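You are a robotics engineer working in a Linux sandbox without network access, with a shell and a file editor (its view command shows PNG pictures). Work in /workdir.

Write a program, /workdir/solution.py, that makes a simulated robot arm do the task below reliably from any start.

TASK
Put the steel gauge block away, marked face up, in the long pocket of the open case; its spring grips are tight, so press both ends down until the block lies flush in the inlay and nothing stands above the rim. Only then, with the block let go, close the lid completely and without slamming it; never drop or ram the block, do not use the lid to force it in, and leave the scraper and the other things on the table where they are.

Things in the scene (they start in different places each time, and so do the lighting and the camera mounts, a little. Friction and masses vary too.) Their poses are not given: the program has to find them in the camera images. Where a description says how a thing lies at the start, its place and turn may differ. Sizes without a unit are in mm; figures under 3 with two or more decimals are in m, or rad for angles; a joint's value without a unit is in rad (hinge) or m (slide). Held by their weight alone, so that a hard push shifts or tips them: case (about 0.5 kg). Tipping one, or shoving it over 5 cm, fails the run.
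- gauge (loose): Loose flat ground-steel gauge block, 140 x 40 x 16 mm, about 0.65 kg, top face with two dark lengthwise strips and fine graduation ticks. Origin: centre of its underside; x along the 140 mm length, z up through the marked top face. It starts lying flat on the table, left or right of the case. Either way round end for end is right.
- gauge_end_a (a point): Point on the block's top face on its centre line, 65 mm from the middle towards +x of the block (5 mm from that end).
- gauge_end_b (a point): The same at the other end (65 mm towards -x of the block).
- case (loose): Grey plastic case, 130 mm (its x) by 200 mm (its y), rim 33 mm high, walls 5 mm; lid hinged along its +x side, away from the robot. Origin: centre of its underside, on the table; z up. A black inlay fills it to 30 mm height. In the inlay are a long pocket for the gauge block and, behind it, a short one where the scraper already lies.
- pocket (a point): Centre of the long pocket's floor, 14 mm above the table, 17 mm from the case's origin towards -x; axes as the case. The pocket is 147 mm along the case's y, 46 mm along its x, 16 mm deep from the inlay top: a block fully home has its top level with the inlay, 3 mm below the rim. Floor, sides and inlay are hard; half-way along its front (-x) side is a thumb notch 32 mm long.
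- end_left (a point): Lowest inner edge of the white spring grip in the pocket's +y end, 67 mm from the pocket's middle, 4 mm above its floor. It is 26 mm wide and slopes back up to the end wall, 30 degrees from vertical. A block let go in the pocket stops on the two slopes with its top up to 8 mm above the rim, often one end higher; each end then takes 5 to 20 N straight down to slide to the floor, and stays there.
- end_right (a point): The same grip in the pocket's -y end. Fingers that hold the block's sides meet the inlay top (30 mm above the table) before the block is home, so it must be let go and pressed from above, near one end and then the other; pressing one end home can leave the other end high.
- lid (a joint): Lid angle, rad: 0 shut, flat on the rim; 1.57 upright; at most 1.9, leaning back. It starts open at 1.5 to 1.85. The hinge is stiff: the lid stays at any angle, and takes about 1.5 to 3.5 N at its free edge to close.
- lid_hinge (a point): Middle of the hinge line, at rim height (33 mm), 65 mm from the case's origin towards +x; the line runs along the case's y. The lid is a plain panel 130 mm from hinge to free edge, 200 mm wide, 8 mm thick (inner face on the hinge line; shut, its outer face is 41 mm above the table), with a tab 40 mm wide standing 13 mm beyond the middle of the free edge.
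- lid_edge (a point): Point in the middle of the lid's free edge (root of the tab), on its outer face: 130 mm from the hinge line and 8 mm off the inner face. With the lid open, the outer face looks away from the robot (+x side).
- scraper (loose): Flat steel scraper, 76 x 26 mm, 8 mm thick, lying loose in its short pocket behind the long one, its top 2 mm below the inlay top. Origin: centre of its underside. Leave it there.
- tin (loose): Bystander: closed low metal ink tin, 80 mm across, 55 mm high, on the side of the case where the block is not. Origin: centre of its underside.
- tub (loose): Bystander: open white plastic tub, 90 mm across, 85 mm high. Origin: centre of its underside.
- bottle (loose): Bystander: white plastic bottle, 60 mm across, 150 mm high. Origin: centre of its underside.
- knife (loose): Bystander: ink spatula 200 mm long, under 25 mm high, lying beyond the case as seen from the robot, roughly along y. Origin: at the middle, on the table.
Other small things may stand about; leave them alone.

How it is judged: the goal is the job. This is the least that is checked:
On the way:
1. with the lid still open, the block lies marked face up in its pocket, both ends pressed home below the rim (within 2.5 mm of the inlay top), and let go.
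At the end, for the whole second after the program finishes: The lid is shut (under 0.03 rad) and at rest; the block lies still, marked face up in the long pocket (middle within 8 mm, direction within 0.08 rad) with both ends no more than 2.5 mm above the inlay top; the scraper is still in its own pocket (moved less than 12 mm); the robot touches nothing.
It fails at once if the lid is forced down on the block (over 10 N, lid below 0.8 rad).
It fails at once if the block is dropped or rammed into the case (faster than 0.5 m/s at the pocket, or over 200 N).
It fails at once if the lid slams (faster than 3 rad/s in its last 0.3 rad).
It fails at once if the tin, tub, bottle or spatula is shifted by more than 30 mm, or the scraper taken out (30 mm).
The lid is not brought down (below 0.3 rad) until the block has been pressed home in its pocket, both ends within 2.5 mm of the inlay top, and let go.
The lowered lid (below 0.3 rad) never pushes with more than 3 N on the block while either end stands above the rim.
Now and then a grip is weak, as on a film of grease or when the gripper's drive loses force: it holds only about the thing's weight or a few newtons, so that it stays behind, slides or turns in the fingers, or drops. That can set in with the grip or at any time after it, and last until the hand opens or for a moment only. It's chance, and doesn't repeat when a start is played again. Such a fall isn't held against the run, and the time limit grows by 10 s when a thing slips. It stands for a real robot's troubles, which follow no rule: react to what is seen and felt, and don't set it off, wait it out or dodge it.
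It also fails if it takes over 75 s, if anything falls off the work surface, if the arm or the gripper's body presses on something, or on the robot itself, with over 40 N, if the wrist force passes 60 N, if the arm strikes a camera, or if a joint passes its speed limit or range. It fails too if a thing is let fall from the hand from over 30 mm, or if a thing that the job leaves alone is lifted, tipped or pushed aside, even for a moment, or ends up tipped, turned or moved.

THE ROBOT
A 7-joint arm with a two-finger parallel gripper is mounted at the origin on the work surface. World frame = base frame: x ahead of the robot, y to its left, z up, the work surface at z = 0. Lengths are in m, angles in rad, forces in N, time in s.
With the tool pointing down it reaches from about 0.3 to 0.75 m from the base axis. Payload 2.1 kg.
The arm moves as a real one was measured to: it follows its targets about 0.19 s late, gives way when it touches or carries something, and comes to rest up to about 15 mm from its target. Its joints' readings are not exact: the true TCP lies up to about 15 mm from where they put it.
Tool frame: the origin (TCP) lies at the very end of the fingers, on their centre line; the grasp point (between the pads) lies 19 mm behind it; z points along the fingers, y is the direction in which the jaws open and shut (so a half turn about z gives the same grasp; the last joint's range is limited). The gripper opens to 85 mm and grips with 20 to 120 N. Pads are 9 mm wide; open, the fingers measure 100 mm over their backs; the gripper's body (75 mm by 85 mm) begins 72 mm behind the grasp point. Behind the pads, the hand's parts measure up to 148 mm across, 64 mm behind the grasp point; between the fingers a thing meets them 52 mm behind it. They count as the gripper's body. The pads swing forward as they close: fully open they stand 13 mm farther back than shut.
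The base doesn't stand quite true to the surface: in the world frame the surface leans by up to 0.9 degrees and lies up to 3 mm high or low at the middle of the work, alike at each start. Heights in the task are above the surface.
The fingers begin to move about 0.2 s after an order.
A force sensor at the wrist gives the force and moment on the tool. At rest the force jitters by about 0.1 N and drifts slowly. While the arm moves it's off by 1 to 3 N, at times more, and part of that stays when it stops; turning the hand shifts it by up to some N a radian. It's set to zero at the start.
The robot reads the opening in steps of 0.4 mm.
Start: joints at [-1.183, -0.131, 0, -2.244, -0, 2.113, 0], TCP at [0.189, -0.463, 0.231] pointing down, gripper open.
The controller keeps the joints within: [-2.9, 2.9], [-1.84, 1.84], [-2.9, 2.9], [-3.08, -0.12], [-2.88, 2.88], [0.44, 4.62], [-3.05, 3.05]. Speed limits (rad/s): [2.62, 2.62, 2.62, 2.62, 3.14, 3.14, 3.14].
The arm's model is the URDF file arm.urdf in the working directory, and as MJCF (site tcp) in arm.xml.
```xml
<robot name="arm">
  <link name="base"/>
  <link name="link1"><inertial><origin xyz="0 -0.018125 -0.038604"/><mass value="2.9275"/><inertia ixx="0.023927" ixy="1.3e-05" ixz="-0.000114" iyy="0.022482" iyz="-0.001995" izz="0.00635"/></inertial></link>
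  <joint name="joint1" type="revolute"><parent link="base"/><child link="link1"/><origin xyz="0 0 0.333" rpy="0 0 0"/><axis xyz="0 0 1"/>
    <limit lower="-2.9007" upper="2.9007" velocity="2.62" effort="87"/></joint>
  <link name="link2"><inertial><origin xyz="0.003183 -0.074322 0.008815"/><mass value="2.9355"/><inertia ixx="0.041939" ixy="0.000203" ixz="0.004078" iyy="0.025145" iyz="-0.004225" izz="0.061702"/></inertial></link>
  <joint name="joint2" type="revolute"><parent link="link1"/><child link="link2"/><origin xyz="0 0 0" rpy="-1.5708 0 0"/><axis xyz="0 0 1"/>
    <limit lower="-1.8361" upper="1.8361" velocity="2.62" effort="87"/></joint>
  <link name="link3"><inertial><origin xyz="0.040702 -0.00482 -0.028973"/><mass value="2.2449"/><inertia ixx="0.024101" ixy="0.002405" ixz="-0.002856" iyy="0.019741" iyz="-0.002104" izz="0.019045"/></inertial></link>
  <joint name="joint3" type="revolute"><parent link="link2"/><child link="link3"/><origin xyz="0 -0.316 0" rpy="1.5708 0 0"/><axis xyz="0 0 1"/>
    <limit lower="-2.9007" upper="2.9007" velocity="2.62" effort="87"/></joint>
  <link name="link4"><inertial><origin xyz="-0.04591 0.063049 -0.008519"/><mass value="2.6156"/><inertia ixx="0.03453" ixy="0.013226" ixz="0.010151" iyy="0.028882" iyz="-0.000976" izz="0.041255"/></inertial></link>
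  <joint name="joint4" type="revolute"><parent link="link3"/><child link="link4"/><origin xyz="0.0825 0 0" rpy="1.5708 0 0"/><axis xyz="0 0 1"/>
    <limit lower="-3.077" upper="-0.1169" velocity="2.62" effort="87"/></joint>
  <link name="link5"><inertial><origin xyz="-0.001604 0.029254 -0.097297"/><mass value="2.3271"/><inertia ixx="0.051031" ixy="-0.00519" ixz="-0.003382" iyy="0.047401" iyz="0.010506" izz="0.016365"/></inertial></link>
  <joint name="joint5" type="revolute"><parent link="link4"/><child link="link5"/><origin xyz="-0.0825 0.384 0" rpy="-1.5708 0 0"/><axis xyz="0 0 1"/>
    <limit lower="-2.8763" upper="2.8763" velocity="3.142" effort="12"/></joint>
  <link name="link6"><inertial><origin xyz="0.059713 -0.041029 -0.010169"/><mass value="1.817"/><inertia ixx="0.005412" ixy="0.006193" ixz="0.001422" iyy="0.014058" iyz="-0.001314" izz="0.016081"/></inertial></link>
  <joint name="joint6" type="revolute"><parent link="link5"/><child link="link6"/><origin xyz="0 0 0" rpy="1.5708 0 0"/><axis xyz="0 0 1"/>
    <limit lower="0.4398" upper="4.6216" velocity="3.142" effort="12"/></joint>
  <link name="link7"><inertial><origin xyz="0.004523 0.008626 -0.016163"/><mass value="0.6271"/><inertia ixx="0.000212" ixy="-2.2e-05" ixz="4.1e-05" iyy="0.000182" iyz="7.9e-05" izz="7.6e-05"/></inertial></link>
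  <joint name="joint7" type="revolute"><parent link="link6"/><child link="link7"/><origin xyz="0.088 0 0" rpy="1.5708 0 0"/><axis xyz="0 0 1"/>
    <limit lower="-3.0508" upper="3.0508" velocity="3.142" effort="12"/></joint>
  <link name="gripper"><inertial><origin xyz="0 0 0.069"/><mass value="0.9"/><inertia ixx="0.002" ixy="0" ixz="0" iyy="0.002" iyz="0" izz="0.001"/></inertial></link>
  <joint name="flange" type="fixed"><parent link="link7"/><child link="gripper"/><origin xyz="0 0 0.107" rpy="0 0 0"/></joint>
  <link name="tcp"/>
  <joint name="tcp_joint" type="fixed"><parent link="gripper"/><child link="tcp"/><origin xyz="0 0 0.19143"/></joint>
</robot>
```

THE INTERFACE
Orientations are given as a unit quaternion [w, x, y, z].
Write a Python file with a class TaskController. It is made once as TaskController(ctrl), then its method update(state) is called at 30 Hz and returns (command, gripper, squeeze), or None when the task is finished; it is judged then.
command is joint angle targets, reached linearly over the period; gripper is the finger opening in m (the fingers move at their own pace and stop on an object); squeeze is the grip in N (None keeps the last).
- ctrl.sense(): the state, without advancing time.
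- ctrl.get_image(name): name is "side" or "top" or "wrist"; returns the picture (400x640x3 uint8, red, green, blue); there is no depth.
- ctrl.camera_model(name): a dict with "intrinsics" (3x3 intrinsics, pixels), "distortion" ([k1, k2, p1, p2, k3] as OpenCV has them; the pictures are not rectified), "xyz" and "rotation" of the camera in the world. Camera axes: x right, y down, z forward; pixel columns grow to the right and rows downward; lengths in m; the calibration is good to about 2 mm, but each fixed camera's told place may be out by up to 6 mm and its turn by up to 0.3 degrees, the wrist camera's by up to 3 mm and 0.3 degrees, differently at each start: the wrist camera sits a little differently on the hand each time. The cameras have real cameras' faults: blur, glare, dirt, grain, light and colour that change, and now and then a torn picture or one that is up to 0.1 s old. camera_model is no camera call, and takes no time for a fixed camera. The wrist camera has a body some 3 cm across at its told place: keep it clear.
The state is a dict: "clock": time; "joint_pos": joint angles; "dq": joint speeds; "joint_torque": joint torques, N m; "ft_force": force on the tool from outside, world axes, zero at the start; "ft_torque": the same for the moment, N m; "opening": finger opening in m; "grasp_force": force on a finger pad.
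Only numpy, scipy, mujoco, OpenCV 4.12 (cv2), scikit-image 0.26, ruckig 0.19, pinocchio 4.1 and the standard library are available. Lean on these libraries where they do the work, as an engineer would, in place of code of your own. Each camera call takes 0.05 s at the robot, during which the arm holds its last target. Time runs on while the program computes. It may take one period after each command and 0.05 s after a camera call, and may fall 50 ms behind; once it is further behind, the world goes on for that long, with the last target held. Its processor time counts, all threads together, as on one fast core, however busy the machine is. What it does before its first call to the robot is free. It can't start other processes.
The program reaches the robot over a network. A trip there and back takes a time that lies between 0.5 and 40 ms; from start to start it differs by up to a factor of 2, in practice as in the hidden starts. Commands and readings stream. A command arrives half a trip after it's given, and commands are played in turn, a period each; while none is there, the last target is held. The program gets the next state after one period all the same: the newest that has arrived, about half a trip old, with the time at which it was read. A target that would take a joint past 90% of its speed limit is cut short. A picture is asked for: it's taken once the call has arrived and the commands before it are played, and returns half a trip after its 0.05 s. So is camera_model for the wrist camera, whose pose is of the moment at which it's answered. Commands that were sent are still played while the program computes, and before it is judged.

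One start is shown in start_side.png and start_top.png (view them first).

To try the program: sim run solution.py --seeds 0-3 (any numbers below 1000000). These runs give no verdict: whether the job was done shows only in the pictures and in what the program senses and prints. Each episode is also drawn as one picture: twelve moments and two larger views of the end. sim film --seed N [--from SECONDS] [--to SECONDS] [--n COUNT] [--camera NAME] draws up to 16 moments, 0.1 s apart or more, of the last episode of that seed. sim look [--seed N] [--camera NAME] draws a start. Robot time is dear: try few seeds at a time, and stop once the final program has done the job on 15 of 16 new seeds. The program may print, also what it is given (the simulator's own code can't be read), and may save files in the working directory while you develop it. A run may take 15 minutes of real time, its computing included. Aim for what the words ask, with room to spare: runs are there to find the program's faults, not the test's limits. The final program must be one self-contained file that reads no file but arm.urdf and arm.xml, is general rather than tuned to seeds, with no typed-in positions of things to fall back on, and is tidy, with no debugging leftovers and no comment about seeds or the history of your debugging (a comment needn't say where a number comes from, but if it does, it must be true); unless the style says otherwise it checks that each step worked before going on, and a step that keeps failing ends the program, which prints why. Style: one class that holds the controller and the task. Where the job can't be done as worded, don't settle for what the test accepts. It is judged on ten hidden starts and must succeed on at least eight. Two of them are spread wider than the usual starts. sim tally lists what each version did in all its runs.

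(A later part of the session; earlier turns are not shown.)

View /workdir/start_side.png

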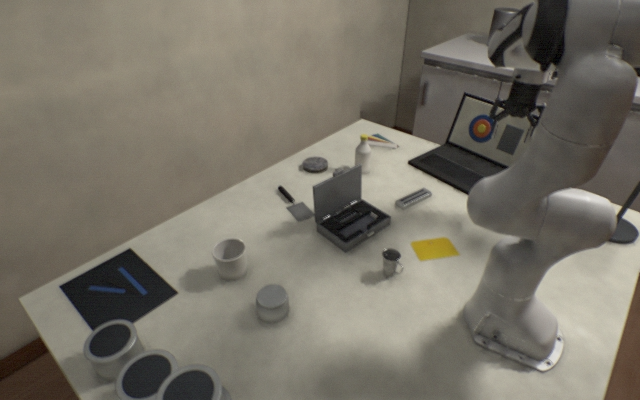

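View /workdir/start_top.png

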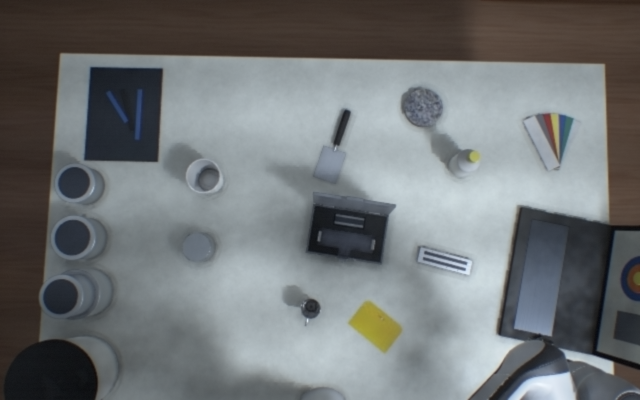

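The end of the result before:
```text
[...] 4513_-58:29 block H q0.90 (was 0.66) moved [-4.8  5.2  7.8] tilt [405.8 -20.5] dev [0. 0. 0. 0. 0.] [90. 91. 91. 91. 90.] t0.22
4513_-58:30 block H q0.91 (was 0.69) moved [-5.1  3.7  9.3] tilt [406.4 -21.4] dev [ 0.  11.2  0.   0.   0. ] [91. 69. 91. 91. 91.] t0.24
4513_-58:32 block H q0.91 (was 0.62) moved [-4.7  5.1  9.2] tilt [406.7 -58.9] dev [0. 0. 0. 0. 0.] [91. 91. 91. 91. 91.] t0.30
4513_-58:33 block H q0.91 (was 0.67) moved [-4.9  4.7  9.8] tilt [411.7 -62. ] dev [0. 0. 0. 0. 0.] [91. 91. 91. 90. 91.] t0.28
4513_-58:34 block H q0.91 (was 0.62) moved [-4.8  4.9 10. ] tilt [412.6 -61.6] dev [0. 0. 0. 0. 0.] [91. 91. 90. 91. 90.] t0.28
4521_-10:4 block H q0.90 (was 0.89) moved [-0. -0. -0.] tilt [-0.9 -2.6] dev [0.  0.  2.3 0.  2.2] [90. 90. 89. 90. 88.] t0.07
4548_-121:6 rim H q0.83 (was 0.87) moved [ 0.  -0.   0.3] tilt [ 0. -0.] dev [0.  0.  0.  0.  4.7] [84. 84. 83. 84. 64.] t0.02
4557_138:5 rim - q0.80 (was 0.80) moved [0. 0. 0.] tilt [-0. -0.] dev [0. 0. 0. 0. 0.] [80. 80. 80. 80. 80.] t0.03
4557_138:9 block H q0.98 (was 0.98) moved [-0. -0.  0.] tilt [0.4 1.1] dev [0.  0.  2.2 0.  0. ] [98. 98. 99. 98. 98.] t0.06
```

```bash
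cd /workdir && wc -l solution.py && sed -n 1,470p solution.py
```

```bash
cd /workdir && sed -n '471,$p' solution.py
```

```text
954 solution.py
"""Put the gauge block into its case, press it home and shut the lid.

The overhead camera finds the case and the block roughly. The wrist camera then fits their
edges close to where the hand will work, which cancels most of the arm's reading error, and
heights are settled by touch. The task is a generator that yields once per control period.

A hand pose is [x, y, z, yaw, tilt about world x, tilt about world y]; a frame is a 4x4 matrix.
"""
from collections import deque

import cv2
import mujoco
import numpy as np
from scipy.interpolate import PchipInterpolator
from scipy.ndimage import gaussian_filter1d
from scipy.spatial.transform import Rotation

DT = 1 / 30

# The arm's own servo: joint and flange springs, dampers, friction and a constant torque error.
JOINT_STIFFNESS = np.array([40, 30, 50, 25, 35, 25, 10.0])
JOINT_DAMPING = np.array([6, 7.4, 5, 5.3, 3, 2.1, 1.3])
FLANGE_STIFFNESS = np.repeat([400.0, 15.0], 3)
FLANGE_DAMPING = np.repeat([37.0, 2.0], 3)
FRICTION = np.array([0.8, 1.15, 0.6, 0.8, 0.8, 0.8, 0.36])
TORQUE_BIAS = np.array([-0.15, 0, -0.3, -0.6, 0, -0.08, 0.06])
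DELAY_PERIODS = 4  # from a reference to the reading that shows its effect

# The outer loop that is closed around it.
ERROR_GAIN, INTEGRAL_GAIN, FRICTION_SHARE, FRICTION_WIDTH = 0.35, 1.5, 0.95, 0.001

SPEED_LIMIT = np.array([2.62, 2.62, 2.62, 2.62, 3.14, 3.14, 3.14])
MOVING_JOINTS = [0, 1, 3, 4, 5, 6]
FLIP = np.diag([1, -1, -1, 1])  # turns the tool frame so that its z axis points up

# The things, in their own frames.
BLOCK_HEIGHT, BLOCK_WEIGHT = 0.016, 6.4
BLOCK_MIDDLE = np.array([0, 0, BLOCK_HEIGHT / 2])
POCKET_X, INLAY_Z, RESTING_Z = -0.017, 0.030, 0.022  # resting: underside, on the grips' slopes
HINGE_X, HINGE_Z, LID_TOP_Z = 0.065, 0.033, 0.041

# How the job is done.
TRAVEL_Z, LOOK_Z = 0.22, 0.12
TRAVEL_REACH = 0.745  # farthest the wrist goes from the base axis at travel height
CARRY_Z, ENTRY_Z = 0.054, 0.042  # underside of the block
OPEN_WIDE, OPEN_GRASP, OPEN_RELEASE, OPEN_GRIP = 0.085, 0.060, 0.054, 0.018
GRIP_DEPTH, SQUEEZE = 0.008, 45.0
PRESS_Y, INLAY_Y = 0.056, 0.083  # where the block is pressed and the inlay is felt
PRESS_FORCE, PRESS_GIVE = 30.0, 0.0006  # the force, and how much of the sinking is elastic
FLUSH = 0.0012  # most that an end may stand above the inlay, as felt

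# Shaded rectangles for the rough search, painted in order: x0, x1, y0, y1 (mm), brightness.
CASE_PATTERN = [(-80, 60, -115, 115, 1), (-65, 60, -100, 100, 0.4), (-60, 60, -95, 95, 0),
                (-40, 6, -73.5, 73.5, 0.4), (-56, -40, -16, 16, 0.4), (20, 46, -38, 38, 0.35)]
BLOCK_PATTERN = [(-70, 70, -20, 20, 1), (-58, 58, 3.6, 12.4, 0), (-58, 58, -12.4, -3.6, 0)]

# Edges for the fine fit: x0, y0, x1, y1, z (mm), sense, weight. The sense is +1 if the edge's
# +x or +y side is the brighter one, -1 if it is the darker one and 0 if that depends on the light.
RIM_EDGES = [(-64.7, -96, -64.7, -22, 33, 0, 0.6), (-64.7, 22, -64.7, 96, 33, 0, 0.6),
             (-60.2, -92, -60.2, -20, 32, -1, 1), (-60.2, 20, -60.2, 92, 32, -1, 1),
             (60.2, -92, 60.2, 92, 32, 1, 0.6),
             (-60, 99.8, 55, 99.8, 33, 0, 0.8), (-60, -99.8, 55, -99.8, 33, 0, 0.8),
             (-57, 95.2, 55, 95.2, 33, 1, 1), (-57, -95.2, 55, -95.2, 33, -1, 1),
             (17.8, -36, 17.8, 36, 30, -1, 0.5), (49, -36, 49, 36, 30, 1, 0.3),
             (22, 41, 44, 41, 30, 1, 0.5), (22, -41, 44, -41, 30, -1, 0.5)]
GRIP_EDGES = [(-28, 66.7, -6, 66.7, 18, 1, 1), (-28, -66.7, -6, -66.7, 18, -1, 1),
              (-28, 73.5, -6, 73.5, 29.3, -1, 1), (-28, -73.5, -6, -73.5, 29.3, 1, 1),
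              (-30.2, 69, -30.2, 72, 24, 1, 1), (-3.8, 69, -3.8, 72, 24, -1, 1),
              (-30.2, -72, -30.2, -69, 24, 1, 1), (-3.8, -72, -3.8, -69, 24, -1, 1)]
BLOCK_EDGES = [edge for s in (1, -1) for edge in (
    (-66, 19.8 * s, 66, 19.8 * s, 16, 0, 0.25), (69.8 * s, -17, 69.8 * s, 17, 16, 0, 0.4),
    (-55, 12.4 * s, 55, 12.4 * s, 16, s, 1), (-55, 3.6 * s, 55, 3.6 * s, 16, -s, 1),
    (57.7 * s, 6, 57.7 * s, 10, 16, s, 2), (57.7 * s, -10, 57.7 * s, -6, 16, s, 2))]
# Where the marked face is blank: an edge here means that the fit is off along the block's length.
BLOCK_BLANKS = [edge for s in (1, -1) for edge in (
    (57.7 * s, -1, 57.7 * s, 1, 16, s, -1.5), (57.7 * s, 15, 57.7 * s, 17.5, 16, s, -1),
    (57.7 * s, -17.5, 57.7 * s, -15, 16, s, -1),
    (61, 12.4 * s, 66, 12.4 * s, 16, s, -1), (-66, 12.4 * s, -61, 12.4 * s, 16, s, -1),
    (61, 3.6 * s, 66, 3.6 * s, 16, -s, -1), (-66, 3.6 * s, -61, 3.6 * s, 16, -s, -1))]
# Quality of a fit: the share of the visible edge points that lie on an edge in the picture.
FAIR_FIT, GOOD_FIT, SURE_FIT = 0.55, 0.68, 0.82
MIN_POINTS = 50

# Search ranges and grid steps of the edge fit: x, y, z, yaw.
WIDE, NARROW = (0.03, 0.03, 0.018, 0.075), (0.009, 0.009, 0.006, 0.025)
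SIDEWAYS, DEEP = (0.024, 0.024, 0, 0.1), (0.008, 0.003, 0.014, 0.014)
CLOSE = (0.004, 0.004, 0.004, 0.021)
COARSE_STEP, FINE_STEP = (0.003, 0.003, 0.006, 0.025), (0.001, 0.001, 0.002, 0.007)
# Roll and pitch that are tried for a block that has slipped or lies on the case.
BLOCK_TILTS = [(0, 0.12), (0, -0.12), (0.3, 0), (-0.3, 0), (0.3, 0.12), (-0.3, 0.12), (0.3, -0.12),
               (-0.3, -0.12), (0, 0.26), (0, -0.26), (0, 0.4), (0, -0.4)]
FIXED, FREE = 1e-5, 0.1  # how far the refinement may move a height (m) or a tilt (rad)

# The parts of the work surface that are searched, as x0, x1, y0, y1.
WORK_AREA, CASE_AREA = (0.18, 0.9, -0.62, 0.62), (0.18, 0.9, -0.48, 0.48)
MAP_CELL = 0.004


class TaskController:
    def __init__(self, ctrl):
        self.model = mujoco.MjModel.from_xml_path("arm.xml")
        self.data = mujoco.MjData(self.model)
        self.case_bank = self.template_bank(CASE_PATTERN, np.linspace(-0.72, 0.72, 25), 0.004)
        self.block_bank = self.template_bank(BLOCK_PATTERN, np.arange(48) * np.pi / 48, 0.0025)
        self.case_edges = self.edge_points(RIM_EDGES + GRIP_EDGES)
        self.rim_edges = self.edge_points(RIM_EDGES)
        self.block_edges = self.edge_points(BLOCK_EDGES)
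        self.block_blanks = self.edge_points(BLOCK_BLANKS)

        self.ctrl = ctrl
        self.state = ctrl.sense()
        self.q = np.array(self.state["joint_pos"])
        tool = self.tool()
        self.cameras = {name: ctrl.camera_model(name) for name in ("top", "wrist")}
        self.mount = np.linalg.inv(tool) @ self.camera_frame("wrist")
        self.home = np.r_[tool[:3, 3], self.yaw_of(tool), 0, 0]

        self.pose = self.home.copy()
        self.references = deque([self.q] * (DELAY_PERIODS + 1), maxlen=DELAY_PERIODS + 1)
        self.integral = np.zeros(7)
        self.opening = OPEN_WIDE
        self.payload = 0.0  # weight that the arm is told to carry
        self.push = 0.0     # downward force, applied in place of holding the height

        self.case = None          # frame of the case, as the arm's readings place it
        self.held = None          # frame of the held block in the tool frame
        self.level = np.zeros(2)  # hand tilt that is square to the case
        self.z_offset = 0.0       # height by touch minus height by wrist camera
        self.pick_pose = None     # hand pose at the last grasp
        self.table_grip_z = 0.0   # hand height for a grasp on the table
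        self.pad_force = 0.0      # as felt when the last grasp was made
        self.slipped = False      # the pad force has fallen off since the block was last seen
        self.clutter = None       # map of where other things stand
        self.script = self.task()

    def update(self, state):
        self.state = state
        self.slipped = self.slipped or state["grasp_force"] < 0.87 * self.pad_force
        try:
            next(self.script)
        except StopIteration:
            return None
        except RuntimeError as reason:
            print(f"Stopped while backing off: {reason}.")
            return None
        return self.servo(), self.opening, SQUEEZE

    # ------------------------------------------------------------------ the task

    def task(self):
        try:
            case, block = self.survey()
            _, _, place_yaw = self.plan_transfer(block, case)
            yield from self.measure_case(case, place_yaw)
            block[:2, 3] += self.case[:2, 3] - case[:2, 3]
            z_offset = yield from self.stow_block(block, place_yaw)
            yield from self.shut_lid(z_offset)
            print(f"Done at {self.state['clock']:.1f} s: block pressed home, lid shut.")
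        except RuntimeError as reason:
            print(f"Stopped at {self.state['clock']:.1f} s: {reason}.")
        if not self.gripping():
            yield from self.move(self.raised(max(self.pose[2], LOOK_Z)))
            yield from self.settle()

    def survey(self):
        """Rough frames of the case and the block from the overhead camera."""
        for _ in range(3):
            view = self.view("top", count=3)
            case_score, case = self.search(view, self.case_bank, CASE_AREA, INLAY_Z, 0)
            block_score, block = self.search(view, self.block_bank, WORK_AREA, BLOCK_HEIGHT, 0)
            if case_score > 0.45 and block_score > 0.5:
                self.clutter = self.clutter_map(view, case, block)
                return case, block
        raise RuntimeError("the overhead camera does not show both the case and the block")

    def measure_case(self, guess, yaw):
        """Measure the case from above its pocket, with the hand turned as it will be there."""
        for shift, least in ((0.0, GOOD_FIT), (-0.03, GOOD_FIT), (0.02, FAIR_FIT)):
            x, y, _ = self.apply(guess, [POCKET_X - 0.015, shift, 0])
            yield from self.travel([x, y, LOOK_Z, yaw, 0, 0])
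            self.case = yield from self.locate(self.fit_case, guess, self.case_edges, WIDE,
                                               (FREE, 0.05, 0.05), least=least)
            if self.case is not None:
                self.level = self.tilt_of(self.case)
                return
            area = (x - 0.22, x + 0.22, y - 0.22, y + 0.22)
            score, found = self.search(self.view("wrist"), self.case_bank, area, INLAY_Z, 0)
            guess = found if score > 0.45 else guess
        raise RuntimeError("the wrist camera cannot make out the case")

    def track_case(self):
        """Measure the case again, by its rim alone; its height and tilt stay as first measured."""
        case = yield from self.locate(self.fit_case, self.case, self.rim_edges, SIDEWAYS,
                                      (FIXED, FIXED, FIXED), least=GOOD_FIT)
        if case is not None:
            self.case = case

    def stow_block(self, guess, place_yaw):
        """Pick and place the block until it can be pressed home; returns the inlay's z offset."""
        for _ in range(8):
            block = yield from self.measure_block(guess, place_yaw)
            if block is None:
                guess = yield from self.find_block()
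                continue
            if self.lies_in_pocket(block):
                z_offset = yield from self.press_home(block)
                if z_offset is not None:
                    return z_offset
                print(f"The block is stuck on an edge at {self.state['clock']:.1f} s; placing it again.")
                block = yield from self.measure_block(block, place_yaw)
                if block is None:
                    continue
            elif self.over_case(block[:3, 3]):
                print(f"The block lies beside its pocket at {self.state['clock']:.1f} s; placing it again.")
            lifted = yield from self.pick(block)
            if lifted and (yield from self.carry(place_yaw)) and (yield from self.insert()):
                guess = self.case @ self.frame([POCKET_X, 0, RESTING_Z], np.pi / 2)
                continue
            print(f"The block is lost or badly held at {self.state['clock']:.1f} s; trying again.")
            guess = yield from self.put_down()
            if guess is None:
                guess = (yield from self.find_block()) if lifted else block
        raise RuntimeError("could not get the block into its pocket")

    def measure_block(self, guess, place_yaw):
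        """Hover over the block, turned for grasping it, and measure it (and the case under it)."""
        if self.state["opening"] < OPEN_GRIP:
            yield from self.move(self.raised(max(self.pose[2], CARRY_Z)))
        self.opening = OPEN_GRASP
        if self.over_case(guess[:3, 3]):
            bearing = np.arctan2(guess[1, 3], guess[0, 3])
            yaw = self.nearest_yaw(self.yaw_of(guess), np.clip(place_yaw, bearing - 1.1, bearing + 1.1))
        else:
            yaw, _, _ = self.plan_transfer(guess, self.case, place_yaw)
        for shift in (0.0, 0.035):  # a second viewpoint moves the glare
            x, y, _ = self.apply(self.frame(guess[:3, 3], yaw), [shift, 0, 0])
            yield from self.travel([x, y, LOOK_Z, yaw, *self.level])
            if self.over_case(guess[:3, 3], margin=0.05):
                yield from self.track_case()
            block = yield from self.locate(self.fit_block, guess, WIDE)
            if block is not None:
                return block
        return None

    def lies_in_pocket(self, block):
        """True if the block is between the pocket's walls and has sunk below the inlay's top."""
        block, dip = self.unrolled(block, self.level)
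        ends = self.apply(np.linalg.inv(self.case) @ block, [[-0.07, 0, 0], [0.07, 0, 0]])
        middle = ends.mean(axis=0)
        return (np.abs(ends[:, 0] - POCKET_X).max() < 0.0042 and abs(middle[1]) < 0.004
                and middle[2] + dip < INLAY_Z - 0.0015)

    def find_block(self):
        """Look for a lost block below the hand, and failing that from the overhead camera."""
        yield from self.move(self.raised(0.19))
        self.opening = OPEN_WIDE
        yield from self.wait(0.5)
        if self.over_case(self.pose[:3], margin=0.12):
            yield from self.track_case()
        yield from self.settle()
        view = self.view("wrist")
        x, y = self.pose[:2]
        area = (x - 0.25, x + 0.25, y - 0.25, y + 0.25)
        for source in ("wrist", "top"):
            if source == "top":
                yield from self.travel(self.home)
                yield from self.settle()
                view, area = self.view("top", count=3), WORK_AREA
            score, block = max((self.search(view, self.block_bank, area, z + BLOCK_HEIGHT, z)
                                for z in (0, INLAY_Z)), key=lambda hit: hit[0])
            if score > 0.6:
                block[2, 3] = RESTING_Z + 0.005 if self.over_case(block[:3, 3]) else 0
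                return block
        raise RuntimeError("the block is nowhere to be seen with its marked face up")

    def pick(self, block):
        """Grip the block's sides at its middle and lift it; True if it came along."""
        yield from self.move(self.grasp_pose(block, 0.022))
        closer = yield from self.locate(self.fit_block, block, NARROW)
        block = block if closer is None else closer
        _, dip = self.unrolled(block, self.level)
        pose = self.grasp_pose(block, -GRIP_DEPTH - dip)
        tip_rise = self.swing(OPEN_GRASP) - self.swing(0.04)
        flat_on_table = not self.over_case(block[:3, 3]) and self.is_level(block)
        depth = BLOCK_HEIGHT - GRIP_DEPTH + tip_rise + 0.008 if flat_on_table else 0.0
        yield from self.move(self.grasp_pose(block, 0.006 + dip))
        floor = yield from self.touch(pose[2] - depth)
        if floor is not None:
            grip_z = floor + tip_rise + (BLOCK_HEIGHT - GRIP_DEPTH if flat_on_table else 0.0005)
            if grip_z > pose[2] + (0.009 if flat_on_table else 0.005 + dip):
                return False
            if flat_on_table:
                self.z_offset += grip_z - pose[2]
                self.table_grip_z = grip_z
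            pose[2] = grip_z
        yield from self.move(pose)
        yield from self.settle()
        self.opening, self.pick_pose = OPEN_GRIP, pose
        self.held = np.linalg.inv(self.tool()) @ block
        yield from self.wait(0.75)
        self.pad_force, self.slipped = max(self.state["grasp_force"], SQUEEZE), False
        yield
        if self.slipped or not self.gripping():
            return False
        lift = self.raised(pose[2] + CARRY_Z + dip + self.case[2, 3] - block[2, 3])
        return ((yield from self.move(lift, speed=0.09, stop=lambda: self.slipped, payload=BLOCK_WEIGHT))
                and (yield from self.measure_held()) and abs(self.held[2, 0]) < 0.1)

    def grasp_pose(self, block, clearance):
        """Hand pose that has the fingertips, at the block's width, this far above its top."""
        block, _ = self.unrolled(block, self.level)
        spot = self.apply(block, [0, 0, BLOCK_HEIGHT + clearance - self.swing(0.04)])
        spot[2] += self.z_offset
        tilt = self.level if self.is_level(block) else self.tilt_of(block)
        return np.r_[spot, self.nearest_yaw(self.yaw_of(block), self.pose[3]), tilt]

    def unrolled(self, block, square):
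        """The block turned about its long axis to the tilt square, and how far an edge dipped.

        The hand never follows a block's roll, as that could lean it into the lid.
        """
        across, lean = block[:2, 1], self.tilt_of(block) - square
        pitch = across * (across @ lean) / (across @ across)
        middle = self.frame(self.apply(block, BLOCK_MIDDLE), self.yaw_of(block), square + pitch)
        return middle @ self.frame(-BLOCK_MIDDLE), 0.02 * np.linalg.norm(lean - pitch)

    def measure_held(self):
        """Measure how the block sits in the fingers; False if it is gone or barely held."""
        if not self.gripping():
            return False
        yield from self.settle()
        block = yield from self.locate(self.fit_block, self.tool() @ self.held, NARROW)
        if block is not None:
            self.held, self.slipped = np.linalg.inv(self.tool()) @ block, False
        return self.gripping() and not self.slipped and abs(self.held[2, 0]) < 0.3

    def put_down(self):
        """Empty the hand. A block still in it is set down clear of the case; returns its frame."""
        block = None
        if self.gripping():
            if self.over_case(self.pose[:3], margin=0.075):
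                yield from self.move(self.raised(self.pick_pose[2] + 0.09), speed=0.2)
                goal = np.r_[self.pick_pose[:2], self.pose[2], self.pick_pose[3:]]
                yield from self.follow(self.plan_carry(self.pose, goal, self.case)[1], speed=0.3)
            floor = self.pick_pose[2] if self.over_case(self.pose[:3], margin=0.075) else self.table_grip_z
            yield from self.touch(floor + 0.008, speed=0.06, force=14)
            yield from self.touch(floor - 0.006, force=8)
            block = self.tool() @ self.held if self.gripping() else None
        yield from self.release()
        return block

    def carry(self, place_yaw):
        """Take the block low over the table to above the pocket; False if the grip gave way."""
        def stop():
            return not self.gripping() or (self.slipped and not self.over_case(self.pose[:3], margin=0.13))

        goal = self.placing_pose(CARRY_Z, place_yaw)
        return (yield from self.follow(self.plan_carry(self.pose, goal, self.case)[1], 0.3, stop))

    def insert(self):
        """Line the held block up with the pocket, lower it onto the grips and let go."""
        for attempt in range(3):
            for _ in range(4):
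                if not (yield from self.measure_held()):
                    return False
                yield from self.track_case()
                entry = self.placing_pose(ENTRY_Z, self.pose[3])
                error = np.abs(entry - self.pose)
                if error[:2].max() < 0.002 and error[2] < 0.005 and error[3:].max() < 0.02:
                    break
                yield from self.move(entry, speed=0.1)
            yield from self.move(entry, speed=0.1)
            yield from self.settle()
            seat = self.placing_pose(RESTING_Z, self.pose[3])
            height = yield from self.touch(seat[2] - 0.009, speed=0.02, force=4)
            if height is None or height < seat[2] + 0.0045 or not self.gripping() or attempt == 2:
                break
            yield from self.move(entry, speed=0.1)
        yield from self.release()
        return True

    def placing_pose(self, height, yaw):
        """Hand pose that has the held block squarely over the pocket, its underside at height."""
        held, dip = self.unrolled(FLIP @ self.held, np.zeros(2))
        tools = [self.case @ self.frame([POCKET_X, 0, height + dip], turn) @ np.linalg.inv(FLIP @ held)
                 for turn in (np.pi / 2, -np.pi / 2)]
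        tool = max(tools, key=lambda frame: np.cos(self.yaw_of(frame) - yaw))
        tilt = self.tilt_of(tool @ FLIP)
        upright = Rotation.from_rotvec([*-tilt, 0]).as_matrix() @ tool[:3, :3]
        return np.r_[tool[:3, 3], self.nearest_yaw(self.yaw_of(upright), yaw), tilt]

    def release(self):
        """Hand the block's weight over to what it rests on, then open the fingers."""
        yield from self.move(self.pose, payload=0.0)
        self.opening, self.held = OPEN_RELEASE, None
        yield from self.wait(0.5)
        if self.state["opening"] < 0.046:
            yield from self.wait(1.0)
        if self.state["opening"] < 0.046:
            raise RuntimeError("the fingers do not open")

    def press_home(self, block):
        """Press the ends in turn until both are felt level with the inlay.

        Returns the inlay's z offset, or None if an end rests on the inlay instead of on its grip.
        """
        self.opening = 0.0
        x = (np.linalg.inv(self.case) @ block)[0, 3]
        inlay, other_home, end = {}, False, 1
        for _ in range(7):
            height = yield from self.feel(x, end * PRESS_Y, 0.008 if end in inlay else 0.019)
            if other_home and end in inlay and height - inlay[end] < FLUSH:
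                return self.z_offset + np.mean(list(inlay.values()))
            height += PRESS_GIVE - (yield from self.press(PRESS_FORCE))
            if height > 0.01:
                return None
            if end not in inlay:
                inlay[end] = yield from self.feel(x, end * INLAY_Y, height + 0.005)
            other_home = height - inlay[end] < FLUSH
            end = -end
        raise RuntimeError("the block does not stay down in its pocket")

    def feel(self, x, y, clearance):
        """Touch a spot in the case with the shut fingers; returns its height above the inlay."""
        spot = self.apply(self.case, [x, y, INLAY_Z + self.z_offset])
        above = np.r_[spot[:2], spot[2] + clearance, self.pose[3], self.level]
        if self.pose[2] < above[2]:
            yield from self.move(self.raised(above[2]))
        yield from self.move(above, speed=0.25)
        height = yield from self.touch(spot[2] - 0.008)
        if height is None:
            raise RuntimeError("the fingers found nothing where the block and inlay should be")
        return height - spot[2]

    def shut_lid(self, z_offset):
        """Reach behind the lid, sweep it down about its hinge and feel that it lies on the rim."""
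        yaw = self.pose[3]

        def sweep_pose(angle, radius, lean):
            spot = [HINGE_X - radius * np.cos(angle), 0, HINGE_Z + radius * np.sin(angle) + z_offset]
            return np.r_[self.apply(self.case, spot), yaw, self.level - lean * self.case[:2, 1]]

        # The fingertip works towards the hinge, so that its friction holds the light case down.
        # Columns: angle about the hinge, distance from it, lean of the hand towards the robot.
        stations = np.array([(2.2, 0.144, 0.35), (1.8, 0.127, 0.35), (1.3, 0.120, 0.3),
                             (0.7, 0.113, 0.1), (0.19, 0.108, 0.0)])
        curve = PchipInterpolator((stations[0, 0] - stations[:, 0]) / np.ptp(stations[:, 0]), stations)
        shut_z = self.apply(self.case, [HINGE_X - 0.106, 0, LID_TOP_Z + z_offset])[2]
        for _ in range(3):
            yield from self.travel(sweep_pose(*stations[0]))
            yield from self.follow(lambda s: sweep_pose(*curve(s)), speed=0.13)
            height = yield from self.touch(shut_z - 0.006, speed=0.02, force=7)
            if height is not None and abs(height - shut_z) < 0.0025:
                return
        raise RuntimeError("the lid does not lie shut on the rim")

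    # ------------------------------------------------------------------ planning

    def plan_transfer(self, block, case, place_yaw=None):
        """The best (grasp yaw, cost, place yaw) among the half turns of the hand at both ends."""
        pocket = self.apply(case, [POCKET_X, 0, 0])
        place_yaws = [place_yaw] if place_yaw is not None else [
            self.yaw_of(case) + turn for turn in (-np.pi / 2, np.pi / 2)]
        bearing = np.arctan2(block[1, 3], block[0, 3])
        options = []
        for grasp in self.nearest_yaw(self.yaw_of(block), bearing) + np.array([0, -np.pi, np.pi]):
            if abs(grasp - bearing) > 2.6:
                continue
            camera = self.apply(self.frame(block[:3, 3], grasp), [[-0.085, 0.015, 0], [-0.105, 0.015, 0]])
            crowding = self.clutter_at(camera).mean() + 0.5 * self.lid_cost(case, camera).max()
```

```text
            for place in place_yaws:
                cost = self.plan_carry(np.r_[block[:3, 3], grasp, 0, 0], np.r_[pocket, place, 0, 0], case)[0]
                options.append((grasp, cost + crowding + 0.05 * abs(place - grasp), place))
        return min(options, key=lambda option: option[1])

    def plan_carry(self, start, goal, case):
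        """The cheapest (cost, path) of a family of curves, judged by what block and hand sweep."""
        offsets = np.linspace(-0.16, 0.16, 9)
        bend_x, bend_y, pace = (a.reshape(-1, 1) for a in np.meshgrid(offsets, offsets, (-1, 0, 1)))

        def paths(s):
            poses = start + (goal - start) * (s + 0 * pace)[..., None]
            bow = s * (1 - s)
            poses[..., 0] += 2 * bow * bend_x
            poses[..., 1] += 2 * bow * bend_y
            poses[..., 3] += bow * pace * (goal[3] - start[3])
            return poses

        poses = paths(np.linspace(0, 1, 20))
        outline = np.array([0.07 + 0.02j, 0.07 - 0.02j, -0.07 + 0.02j, -0.07 - 0.02j,
                            0.02 + 0.06j, 0.02 - 0.06j, -0.02 + 0.06j, -0.02 - 0.06j, 0])
        swept = poses[..., :1] + 1j * poses[..., 1:2] + np.exp(1j * poses[..., 3:4]) * outline
        points = np.stack([swept.real, swept.imag, 0 * swept.real], axis=-1)
        danger = (self.clutter_at(points) + self.lid_cost(case, points)).max(axis=2)
        steps = np.abs(np.diff(swept, axis=1)).max(axis=2)
        costs = (steps * (1 + 20 * danger[:, 1:])).sum(axis=1) + 0.02 * np.abs(pace[:, 0])
        best = costs.argmin()
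        return costs[best], lambda s: paths(s)[best, 0]

    def lid_cost(self, case, points):
        """Grows from 0 as points come within 25 mm of where the open lid may stand."""
        local = self.apply(np.linalg.inv(case), points)
        dx, dy = np.abs(local[..., 0] - 0.09) - 0.032, np.abs(local[..., 1]) - 0.1
        distance = np.hypot(np.maximum(dx, 0), np.maximum(dy, 0)) + np.minimum(np.maximum(dx, dy), 0)
        return 5 * np.maximum(1 - distance / 0.025, 0) ** 2

    def clutter_map(self, view, case, block):
        """Closeness (0 to 1) to anything with an outline, other than the case and the block."""
        points = self.plane(WORK_AREA, MAP_CELL, 0.02)
        image = cv2.GaussianBlur(np.log(view["image"] + 6), (0, 0), 1.0)
        slope = np.hypot(*np.gradient(image))
        edges = self.sample(slope, self.project(view, points))
        edges = np.clip(edges / max(3 * np.median(edges), 0.015) - 1, 0, 1)
        for frame, centre, half in ((case, (0.02, 0), (0.11, 0.125)), (block, (0, 0), (0.087, 0.037))):
            local = self.apply(np.linalg.inv(frame), points)[..., :2]
            edges[(np.abs(local - centre) < half).all(axis=-1)] = 0
        edges = cv2.dilate(edges, cv2.getStructuringElement(cv2.MORPH_ELLIPSE, (11, 11)))
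        return cv2.GaussianBlur(edges, (0, 0), 2.5)

    def clutter_at(self, points):
        cells = np.rint((points[..., :2] - WORK_AREA[::2]) / MAP_CELL).astype(int)
        cells = np.clip(cells, 0, np.array(self.clutter.shape[::-1]) - 1)
        return self.clutter[cells[..., 1], cells[..., 0]]

    def over_case(self, point, margin=0.01):
        x, y, _ = self.apply(np.linalg.inv(self.case), point)
        return np.hypot(max(abs(x) - 0.065, 0), max(abs(y) - 0.1, 0)) < margin

    def is_level(self, frame):
        return np.linalg.norm(self.tilt_of(frame) - self.level) < 0.05

    # ------------------------------------------------------------------ motion

    def travel(self, goal):
        """Go to a pose, over the top of everything unless it is close by."""
        goal = np.array(goal, float)
        if np.linalg.norm(goal[:2] - self.pose[:2]) < 0.04 and abs(goal[3] - self.pose[3]) < 0.2:
            if goal[2] > self.pose[2] + 0.02:
                yield from self.move(self.raised(goal[2]))
        else:
            if self.pose[2] < TRAVEL_Z:
                yield from self.move(self.raised(TRAVEL_Z))
            wrist = self.apply(self.frame(goal[:3], 0, goal[4:]), [0, 0, 0.3])[:2]
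            spot = goal[:2] - wrist * max(1 - TRAVEL_REACH / np.linalg.norm(wrist), 0)
            yield from self.move(np.r_[spot, max(goal[2], TRAVEL_Z), goal[3:]], speed=0.6)
        yield from self.move(goal)

    def raised(self, z):
        return np.r_[self.pose[:2], z, self.pose[3:]]

    def move(self, goal, speed=0.4, stop=None, payload=None):
        start, goal = self.pose.copy(), np.array(goal, float)
        if payload is None and np.abs(goal - start).max() < 1e-4:
            return True
        return (yield from self.follow(lambda s: start + (goal - start) * s, speed, stop, payload))

    def follow(self, path, speed, stop=None, payload=None):
        """Run along path(0..1) with a minimum-jerk profile; False if stop() cut it short."""
        poses = np.array([path(s) for s in np.linspace(0, 1, 9)])
        joints = [self.q]
        for pose in poses[1:]:
            joints.append(self.inverse(pose, joints[-1], steps=3))
        length = np.linalg.norm(np.diff(poses[:, :3], axis=0), axis=1).sum()
        joint_time = 8 * (np.abs(np.diff(joints, axis=0)) / SPEED_LIMIT).max()
        duration = max(1.875 * length / speed, 1.875 * joint_time / 0.65, np.sqrt(length / 0.18),
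                       np.sqrt(2.5 * joint_time), 0.3)
        old_payload, blocked = self.payload, 0
        t, rate, stopping = 0.0, 1.0, False
        while t < 1 and rate > 0:
            stopping = stopping or (stop is not None and stop())
            rate -= DT / 0.25 * stopping
            t = min(t + max(rate, 0) * DT / duration, 1)
            self.pose = path(t ** 3 * (10 - 15 * t + 6 * t * t))
            if payload is not None:
                self.payload = old_payload + (payload - old_payload) * min(t * duration / 0.15, 1)
            blocked = blocked + 1 if np.linalg.norm(self.force()) > 25 else 0
            if blocked > 5:
                raise RuntimeError("the hand ran into something")
            yield
        return not stopping

    def wait(self, seconds):
        for _ in range(round(seconds / DT)):
            yield

    def settle(self):
        """Wait, for a second at most, until the hand rests at its pose."""
        calm = 0
        for _ in range(30):
            error = self.pose_error(self.pose, self.tool())
            still = np.abs(self.state["dq"]).max() < 0.015
            near = np.linalg.norm(error[:3]) < 0.0012 and np.linalg.norm(error[3:]) < 0.008
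            calm = calm + 1 if still and near else 0
            if calm == 3:
                return
            yield

    def touch(self, lowest, speed=0.022, force=3.0):
        """Go straight down until the hand feels something; returns the height there, or None."""
        yield from self.wait(0.15)
        free = self.force()[2]
        lowest, velocity, overtime = min(lowest, self.pose[2]), 0.0, 0
        while overtime < 8:
            if self.force()[2] - free > force:
                self.hold_height(self.tool()[2, 3])
                return self.pose[2]
            velocity = min(velocity + 0.2 * DT, speed)
            self.pose = self.raised(max(self.pose[2] - velocity * DT, lowest))
            overtime += self.pose[2] <= lowest
            yield
        return None

    def press(self, force):
        """Lean ever harder, up to this force, on what the fingers touch; returns how far they sank.

        The force stops growing while the thing gives way, so that it is not rammed home.
        """
        heights = [self.pose[2]] * 3
        self.push, firm = 3.0, 0
        for _ in range(120):
            heights.append(self.tool()[2, 3])
            self.hold_height(max(heights[-1], self.pose[2] - 0.015 * DT))
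            sinking = (heights[-3] - heights[-1]) / (2 * DT)
            if sinking < 0.004:
                self.push = min(self.push + 35 * DT, force)
            firm = firm + 1 if self.push == force and sinking < 0.002 else 0
            if firm == 9:
                break
            yield
        for push in np.linspace(self.push, 0, 7):
            self.push = push
            yield
        return heights[0] - heights[-1]

    def hold_height(self, z):
        """Make z the height to hold as of now, so that the servo does not fight a contact."""
        self.pose = self.raised(z)
        self.q = self.inverse(self.pose, self.q)
        self.references.extend([self.q] * len(self.references))

    def servo(self):
        """Joint targets that make the soft, sticky arm follow self.pose closely."""
        self.q = self.inverse(self.pose, self.q)
        self.references.append(self.q)
        before, now, after = list(self.references)[-3:]
        velocity = (after - before) / (2 * DT)
        acceleration = (after - 2 * now + before) / DT ** 2
        error = self.references[0] - self.state["joint_pos"]

        model, data = self.model, self.data
        self.forward(now)
        mujoco.mj_comPos(model, data)
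        mujoco.mj_makeM(model, data)
        flange, tip, inertial = np.zeros((6, 7)), np.zeros((3, 7)), np.zeros(7)
        mujoco.mj_jacBody(model, data, flange[:3], flange[3:], model.body("gripper").id)
        mujoco.mj_jacSite(model, data, tip, None, 0)
        mujoco.mj_mulM(model, data, inertial, np.clip(acceleration, -8, 8))
        stiffness = np.diag(JOINT_STIFFNESS) + flange.T @ (FLANGE_STIFFNESS[:, None] * flange)
        damping = np.diag(JOINT_DAMPING) + flange.T @ (FLANGE_DAMPING[:, None] * flange)

        if not self.push:
            self.integral += INTEGRAL_GAIN * DT * stiffness @ np.clip(error, -0.01, 0.01)
            self.integral = np.clip(self.integral, -1.5 * FRICTION, 1.5 * FRICTION)
        torque = (inertial + damping @ velocity + TORQUE_BIAS + self.integral
                  + FRICTION_SHARE * FRICTION * np.tanh(velocity / 0.01 + error / FRICTION_WIDTH)
                  + tip[2] * (self.payload - self.push))
        return now + np.linalg.solve(stiffness, torque) + ERROR_GAIN * np.clip(error, -0.05, 0.05)

    def force(self):
        return np.array(self.state["ft_force"])

    def gripping(self):
        """True while the fingers are stopped by the block (they flex, so it reads under 40 mm)."""
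        return self.opening == OPEN_GRIP and 0.027 < self.state["opening"] < 0.043

    # ------------------------------------------------------------------ kinematics

    def forward(self, q):
        self.data.qpos[:] = q
        mujoco.mj_kinematics(self.model, self.data)
        tool = np.eye(4)
        tool[:3, :3], tool[:3, 3] = self.data.site_xmat[0].reshape(3, 3), self.data.site_xpos[0]
        return tool

    def tool(self):
        return self.forward(self.state["joint_pos"])

    def inverse(self, pose, q, steps=2):
        """Damped Newton steps towards the pose; the third joint stays where it is."""
        q, jacobian = q.copy(), np.zeros((6, 7))
        for _ in range(steps):
            error = self.pose_error(pose, self.forward(q))
            mujoco.mj_comPos(self.model, self.data)
            mujoco.mj_jacSite(self.model, self.data, jacobian[:3], jacobian[3:], 0)
            used = jacobian[:, MOVING_JOINTS]
            q[MOVING_JOINTS] += np.linalg.solve(used.T @ used + 1e-4 * np.eye(6), used.T @ error)
        return np.clip(q, self.model.jnt_range[:, 0] + 0.05, self.model.jnt_range[:, 1] - 0.05)

    def pose_error(self, pose, tool):
        wanted = self.frame(pose[:3], pose[3], pose[4:])[:3, :3] * [1, -1, -1]
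        return np.r_[pose[:3] - tool[:3, 3], Rotation.from_matrix(wanted @ tool[:3, :3].T).as_rotvec()]

    @staticmethod
    def swing(opening):
        """How far the fingertips stand behind the TCP at this opening."""
        return 0.0567 - np.sqrt(0.057 ** 2 - (opening / 2 - 0.0059) ** 2)

    @staticmethod
    def frame(position, yaw=0.0, tilt=(0.0, 0.0)):
        frame = np.eye(4)
        frame[:3, :3] = cv2.Rodrigues(np.r_[tilt, 0.0])[0] @ cv2.Rodrigues(np.array([0.0, 0.0, yaw]))[0]
        frame[:3, 3] = position
        return frame

    @staticmethod
    def apply(frame, points):
        return np.asarray(points) @ frame[:3, :3].T + frame[:3, 3]

    @staticmethod
    def yaw_of(frame):
        return np.arctan2(frame[1, 0], frame[0, 0])

    @staticmethod
    def tilt_of(frame):
        """The rotation vector (x and y parts) that takes the vertical to the frame's z axis."""
        x, y, z = frame[:3, 2]
        return np.array([-y, x]) / np.sinc(np.arccos(min(z, 1.0)) / np.pi)

    @staticmethod
    def nearest_yaw(yaw, reference):
        """The yaw, give or take half turns, that is closest to the reference."""
        return reference + (yaw - reference + np.pi / 2) % np.pi - np.pi / 2

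    # ------------------------------------------------------------------ vision

    def camera_frame(self, name):
        camera = self.cameras[name]
        frame = self.frame(camera["xyz"])
        frame[:3, :3] = Rotation.from_quat(camera["rotation"], scalar_first=True).as_matrix()
        return frame

    def view(self, name, count=1):
        """A grey picture (the median of count), with the camera that took it."""
        images = [self.ctrl.get_image(name).mean(axis=2, dtype=np.float32) for _ in range(count)]
        self.state = self.ctrl.sense()
        frame = self.tool() @ self.mount if name == "wrist" else self.camera_frame(name)
        return dict(self.cameras[name], image=np.median(images, axis=0), to_camera=np.linalg.inv(frame))

    def project(self, view, points):
        local = self.apply(view["to_camera"], points)
        ray = local[..., :2] / np.maximum(local[..., 2:], 0.01)
        r2 = np.minimum((ray ** 2).sum(axis=-1, keepdims=True), 2.0)
        k1, k2, _, _, k3 = view["distortion"]
        intrinsics = np.asarray(view["intrinsics"])
        return ray * (1 + r2 * (k1 + r2 * (k2 + r2 * k3))) * np.diag(intrinsics)[:2] + intrinsics[:2, 2]

    @staticmethod
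    def sample(image, pixels, method=cv2.INTER_LINEAR):
        return cv2.remap(image, pixels.astype(np.float32), None, method, borderMode=cv2.BORDER_REPLICATE)

    @staticmethod
    def plane(area, cell, z):
        x, y = np.meshgrid(np.arange(area[0], area[1], cell), np.arange(area[2], area[3], cell))
        return np.dstack([x, y, np.full_like(x, z)])

    @staticmethod
    def template_bank(pattern, yaws, cell):
        """The pattern drawn at each yaw, as (cell, [(yaw, unit zero-mean template, mask)])."""
        half = int(np.hypot(*np.abs(pattern[0][:4:2])) / 1000 / cell) + 1
        axis = np.arange(-3 * half - 1, 3 * half + 2) * cell / 3 * 1000
        grid = axis[None, :] + 1j * axis[:, None]
        templates = []
        for yaw in yaws:
            local = grid * np.exp(-1j * yaw)
            layers = np.zeros(grid.shape + (2,), np.float32)
            for x0, x1, y0, y1, shade in pattern:
                layers[(x0 <= local.real) & (local.real <= x1) & (y0 <= local.imag) & (local.imag <= y1)] = shade, 1
            shade, cover = cv2.split(cv2.resize(layers, (2 * half + 1,) * 2, interpolation=cv2.INTER_AREA))
            mask = cover > 0.99
            template = (shade - shade[mask].mean()) * mask
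            templates.append((yaw, template / np.linalg.norm(template), mask.astype(np.float32)))
        return cell, templates

    def search(self, view, bank, area, pattern_z, origin_z):
        """Best (correlation, frame) of a pattern in the picture, laid flat at height pattern_z."""
        cell, templates = bank
        points = self.plane(area, cell, pattern_z)
        image = np.log(self.sample(view["image"], self.project(view, points)) + 4)
        image -= image.mean()
        border = len(templates[0][1]) // 2
        hits = []
        for yaw, template, mask in templates:
            count = mask.sum()
            spread = cv2.filter2D(image ** 2, -1, mask) - cv2.filter2D(image, -1, mask) ** 2 / count
            scores = cv2.filter2D(image, -1, template) / np.sqrt(np.maximum(spread, 0) + count * 0.05 ** 2)
            _, score, _, (column, row) = cv2.minMaxLoc(scores[border:-border, border:-border])
            hits.append((score, *points[row + border, column + border, :2], yaw))
        score, x, y, yaw = max(hits)
        return score, self.frame([x, y, origin_z], yaw)

    @staticmethod
    def edge_points(edges):
        """Points along the edges, one per row: position, normal, sense, weight."""
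        rows = []
        for x0, y0, x1, y1, z, sense, weight in edges:
            normal = (1, 0, 0) if x0 == x1 else (0, 1, 0)
            count = max(3, int(np.hypot(x1 - x0, y1 - y0) / 4))
            rows += [(*point / 1000, *normal, sense, weight)
                     for point in np.linspace((x0, y0, z), (x1, y1, z), count)]
        return np.array(rows)

    def locate(self, fit, *arguments, least=FAIR_FIT):
        """The frame that fit(wrist picture, *arguments) finds, or None if no picture fits well.

        A picture may be torn, so a fit that is less than sure has to be repeated or bettered.
        """
        yield from self.settle()
        best, found = 0.0, None
        for _ in range(3):
            quality, frame = fit(self.view("wrist"), *arguments)
            repeated = abs(quality - best) < 0.04
            if quality > best:
                best, found = quality, frame
            if best > SURE_FIT or (repeated and best > least):
                break
            yield
        return found if best > least else None

    def fit_case(self, view, guess, edges, span, spread):
        frame = self.vote(view, guess, edges, span, COARSE_STEP)
        frame = self.vote(view, frame, edges, np.minimum(span, CLOSE), FINE_STEP)
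        return self.refine(view, frame, edges, spread)

    def fit_block(self, view, guess, span):
        """The block is taken as square to the table, or to the hand, unless a tilt fits clearly better."""
        edges, held = self.block_edges, self.held is not None
        square = self.tilt_of(self.tool() @ FLIP) if held else self.level
        near_case = not held and self.over_case(guess[:3, 3], margin=0.07)
        upright = self.frame(self.apply(guess, BLOCK_MIDDLE), self.yaw_of(guess), square)
        tilts = [(0, 0)] + (BLOCK_TILTS if held or near_case else [])
        guessed_tilt = self.tilt_of(np.linalg.inv(upright) @ guess)
        if np.linalg.norm(guessed_tilt) > 0.04:
            tilts.insert(0, guessed_tilt)
        enough = GOOD_FIT if held and not self.slipped and not any(tilts[0]) else SURE_FIT + 0.05
        fits = []
        for tilt in tilts:
            rise = 0.05 * abs(tilt[1]) if near_case and span == WIDE else 0
            frame = upright @ self.frame([0, 0, rise], 0, tilt) @ self.frame(-BLOCK_MIDDLE)
            frame = self.vote(view, frame, edges, (0, *span[1:]), COARSE_STEP)
            for fine_span in (DEEP, CLOSE):
                frame = self.vote(view, self.slide(view, frame), edges, fine_span, FINE_STEP)
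            if not any(tilt):
                fits.append(self.refine(view, frame, edges, (FREE, FIXED, FIXED)))
            quality, frame = self.refine(view, frame, edges, (FREE, FREE if tilt[0] else FIXED, FREE))
            if np.linalg.norm(self.tilt_of(frame) - square) > 0.04:
                fits.append((quality - 0.05, frame))
            if any(quality > enough for quality, _ in fits):
                break
        return max(fits, key=lambda fit: fit[0])

    def slide(self, view, frame):
        """Shift a block frame along its length to where the strips begin and end."""
        edges = np.vstack([self.block_edges, self.block_blanks])
        shifts = np.arange(-0.033, 0.034, 0.0015)
        trials = np.repeat(edges[None], len(shifts), axis=0)
        trials[:, :, 0] += shifts[:, None]
        trials = trials.reshape(-1, edges.shape[1])
        strength = self.edge_profiles(view, frame, trials, 2, jacobian=False).max(axis=1)
        votes = (np.tanh(np.maximum(strength, 0) / 0.08) - 0.4) * trials[:, 7] * self.visible(view, frame, trials)
        return frame @ self.frame([shifts[votes.reshape(len(shifts), -1).sum(axis=1).argmax()], 0, 0])

    def visible(self, view, frame, edges):
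        """Which edge points are in the wrist picture and not behind the hand or what it holds."""
        points = self.apply(frame, edges[:, :3])
        pixels = self.project(view, points)
        seen = ((pixels > 4) & (pixels < np.array(view["image"].shape[::-1]) - 5)).all(axis=1)
        eye = self.mount[:3, 3]
        rays = self.apply(self.mount @ view["to_camera"], points) - eye
        reach = (-0.008 - eye[0]) / np.maximum(rays[:, 0], 1e-6)
        _, y, z = (eye + rays * reach[:, None]).T
        opening = self.state["opening"]
        gap = opening / 2 - np.where(z < -0.05, 0.007, 0.003)
        by_fingers = (z < 0.004 - self.swing(opening)) & (np.abs(y) > gap)
        seen &= ~((reach < 1) & (by_fingers | (z < -0.085)))
        if self.held is not None and edges[:, 2].max() > BLOCK_HEIGHT:  # the case, below the block
            x, y, _ = (eye + rays * ((self.held[2, 3] - BLOCK_HEIGHT - eye[2]) / rays[:, 2:])).T
            seen &= (np.abs(x - self.held[0, 3]) > 0.073) | (np.abs(y - self.held[1, 3]) > 0.023)
        return seen

    def edge_profiles(self, view, frame, edges, reach, jacobian=True):
        """Edge strength in half-pixel steps across each point, and how pose changes move the points."""
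        points, normals, sense = edges[:, :3], edges[:, 3:6], edges[:, 6:7]

        def shift(step):
            return (self.project(view, self.apply(frame, points + 1e-4 * step)) - pixels) / 1e-4

        pixels = self.project(view, self.apply(frame, points))
        along = shift(np.cross(normals, [0, 0, 1]))
        along /= np.linalg.norm(along, axis=1, keepdims=True)
        across = along[:, ::-1] * [1, -1]
        across *= np.sign((shift(normals) * across).sum(axis=1, keepdims=True))
        steps = np.arange(-reach - 0.5, reach + 0.6, 0.5)[:, None]
        line = pixels[:, None] + steps * across[:, None]
        grey = np.mean([self.sample(view["image"], line + side * along[:, None], cv2.INTER_CUBIC)
                        for side in (-1.5, 0, 1.5)], axis=0)
        slope = gaussian_filter1d(grey[:, 2:] - grey[:, :-2], 1.2, axis=1)
        slope /= gaussian_filter1d(grey[:, 1:-1], 12, axis=1) + 6
        strength = np.where(sense == 0, np.abs(slope), slope * sense)
        if not jacobian:
            return strength
        motions = list(np.eye(3)) + [np.cross(axis, points) for axis in np.eye(3)]
        return strength, np.stack([(shift(motion) * across).sum(axis=1) for motion in motions], axis=1)

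    def vote(self, view, frame, edges, span, steps):
        """The frame, from a grid within span of this one, that puts most edge points on edges."""
        edges = edges[self.visible(view, frame, edges)]
        if len(edges) < MIN_POINTS:
            return frame
        strength, jacobian = self.edge_profiles(view, frame, edges, 70)
        votes = gaussian_filter1d(np.tanh(np.maximum(strength, 0) / 0.08), 1000 * steps[0], axis=1)
        votes = (votes * edges[:, 7:]).astype(np.float32)
        axes = [np.linspace(-half, half, 2 * round(half / step) + 1, dtype=np.float32)
                for half, step in zip(span, steps)]
        grid = np.stack(np.meshgrid(*axes), axis=-1).reshape(-1, 4)
        width = votes.shape[1]
        bins = (grid @ (2 * jacobian[:, [0, 1, 2, 5]].T.astype(np.float32)) + width / 2).astype(np.int32)
        bins = np.clip(bins, 0, width - 1) + np.arange(len(edges), dtype=np.int32) * width
        best = grid[votes.take(bins).sum(axis=1).argmax()].astype(float)
        return frame @ self.frame(best[:3], best[3])

    def refine(self, view, start, edges, spread):
        """Robust least squares on the edges, given the spread of z, roll and pitch: (quality, frame)."""
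        frame, edges = start, edges[self.visible(view, start, edges)]
        if len(edges) < MIN_POINTS:
            return 0.0, frame
        prior = np.array([FREE, FREE, *spread, FREE]) ** -2.0
        rows = np.arange(len(edges))
        for reach in (3, 3, 2, 2):
            strength, jacobian = self.edge_profiles(view, frame, edges, reach)
            steps = np.arange(-reach, reach + 0.1, 0.5)
            peak = np.clip((strength * np.exp(-0.5 * (steps / reach) ** 2)).argmax(axis=1), 1, len(steps) - 2)
            left, top, right = (strength[rows, peak + side] for side in (-1, 0, 1))
            found = (top > 0.015) & (2 * top > left + right + 1e-4)
            offsets = steps[peak] + np.clip((right - left) / 4 / np.maximum(2 * top - left - right, 1e-4), -0.5, 0.5)
            trust = found * edges[:, 7] * np.tanh(np.maximum(top, 0) / 0.08)
            tilted = np.r_[0, 0, 0, -self.tilt_of(np.linalg.inv(frame) @ start), 0]
            step = np.zeros(6)
            for _ in range(6):
                weighted = jacobian.T * trust / (1 + ((offsets - jacobian @ step) / 0.6) ** 2)
                step = np.linalg.solve(weighted @ jacobian + np.diag(prior), weighted @ offsets - prior * tilted)
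            frame = frame @ self.frame(step[:3], step[5], step[3:5])
        hits = edges[:, 7] * (found & (np.abs(offsets - jacobian @ step) < 1))
        weakest = (hits @ edges[:, 3:5] / (edges[:, 7] @ edges[:, 3:5] + 1e-9)).min()
        return min(hits.sum() / edges[:, 7].sum(), 1.6 * weakest), frame
```

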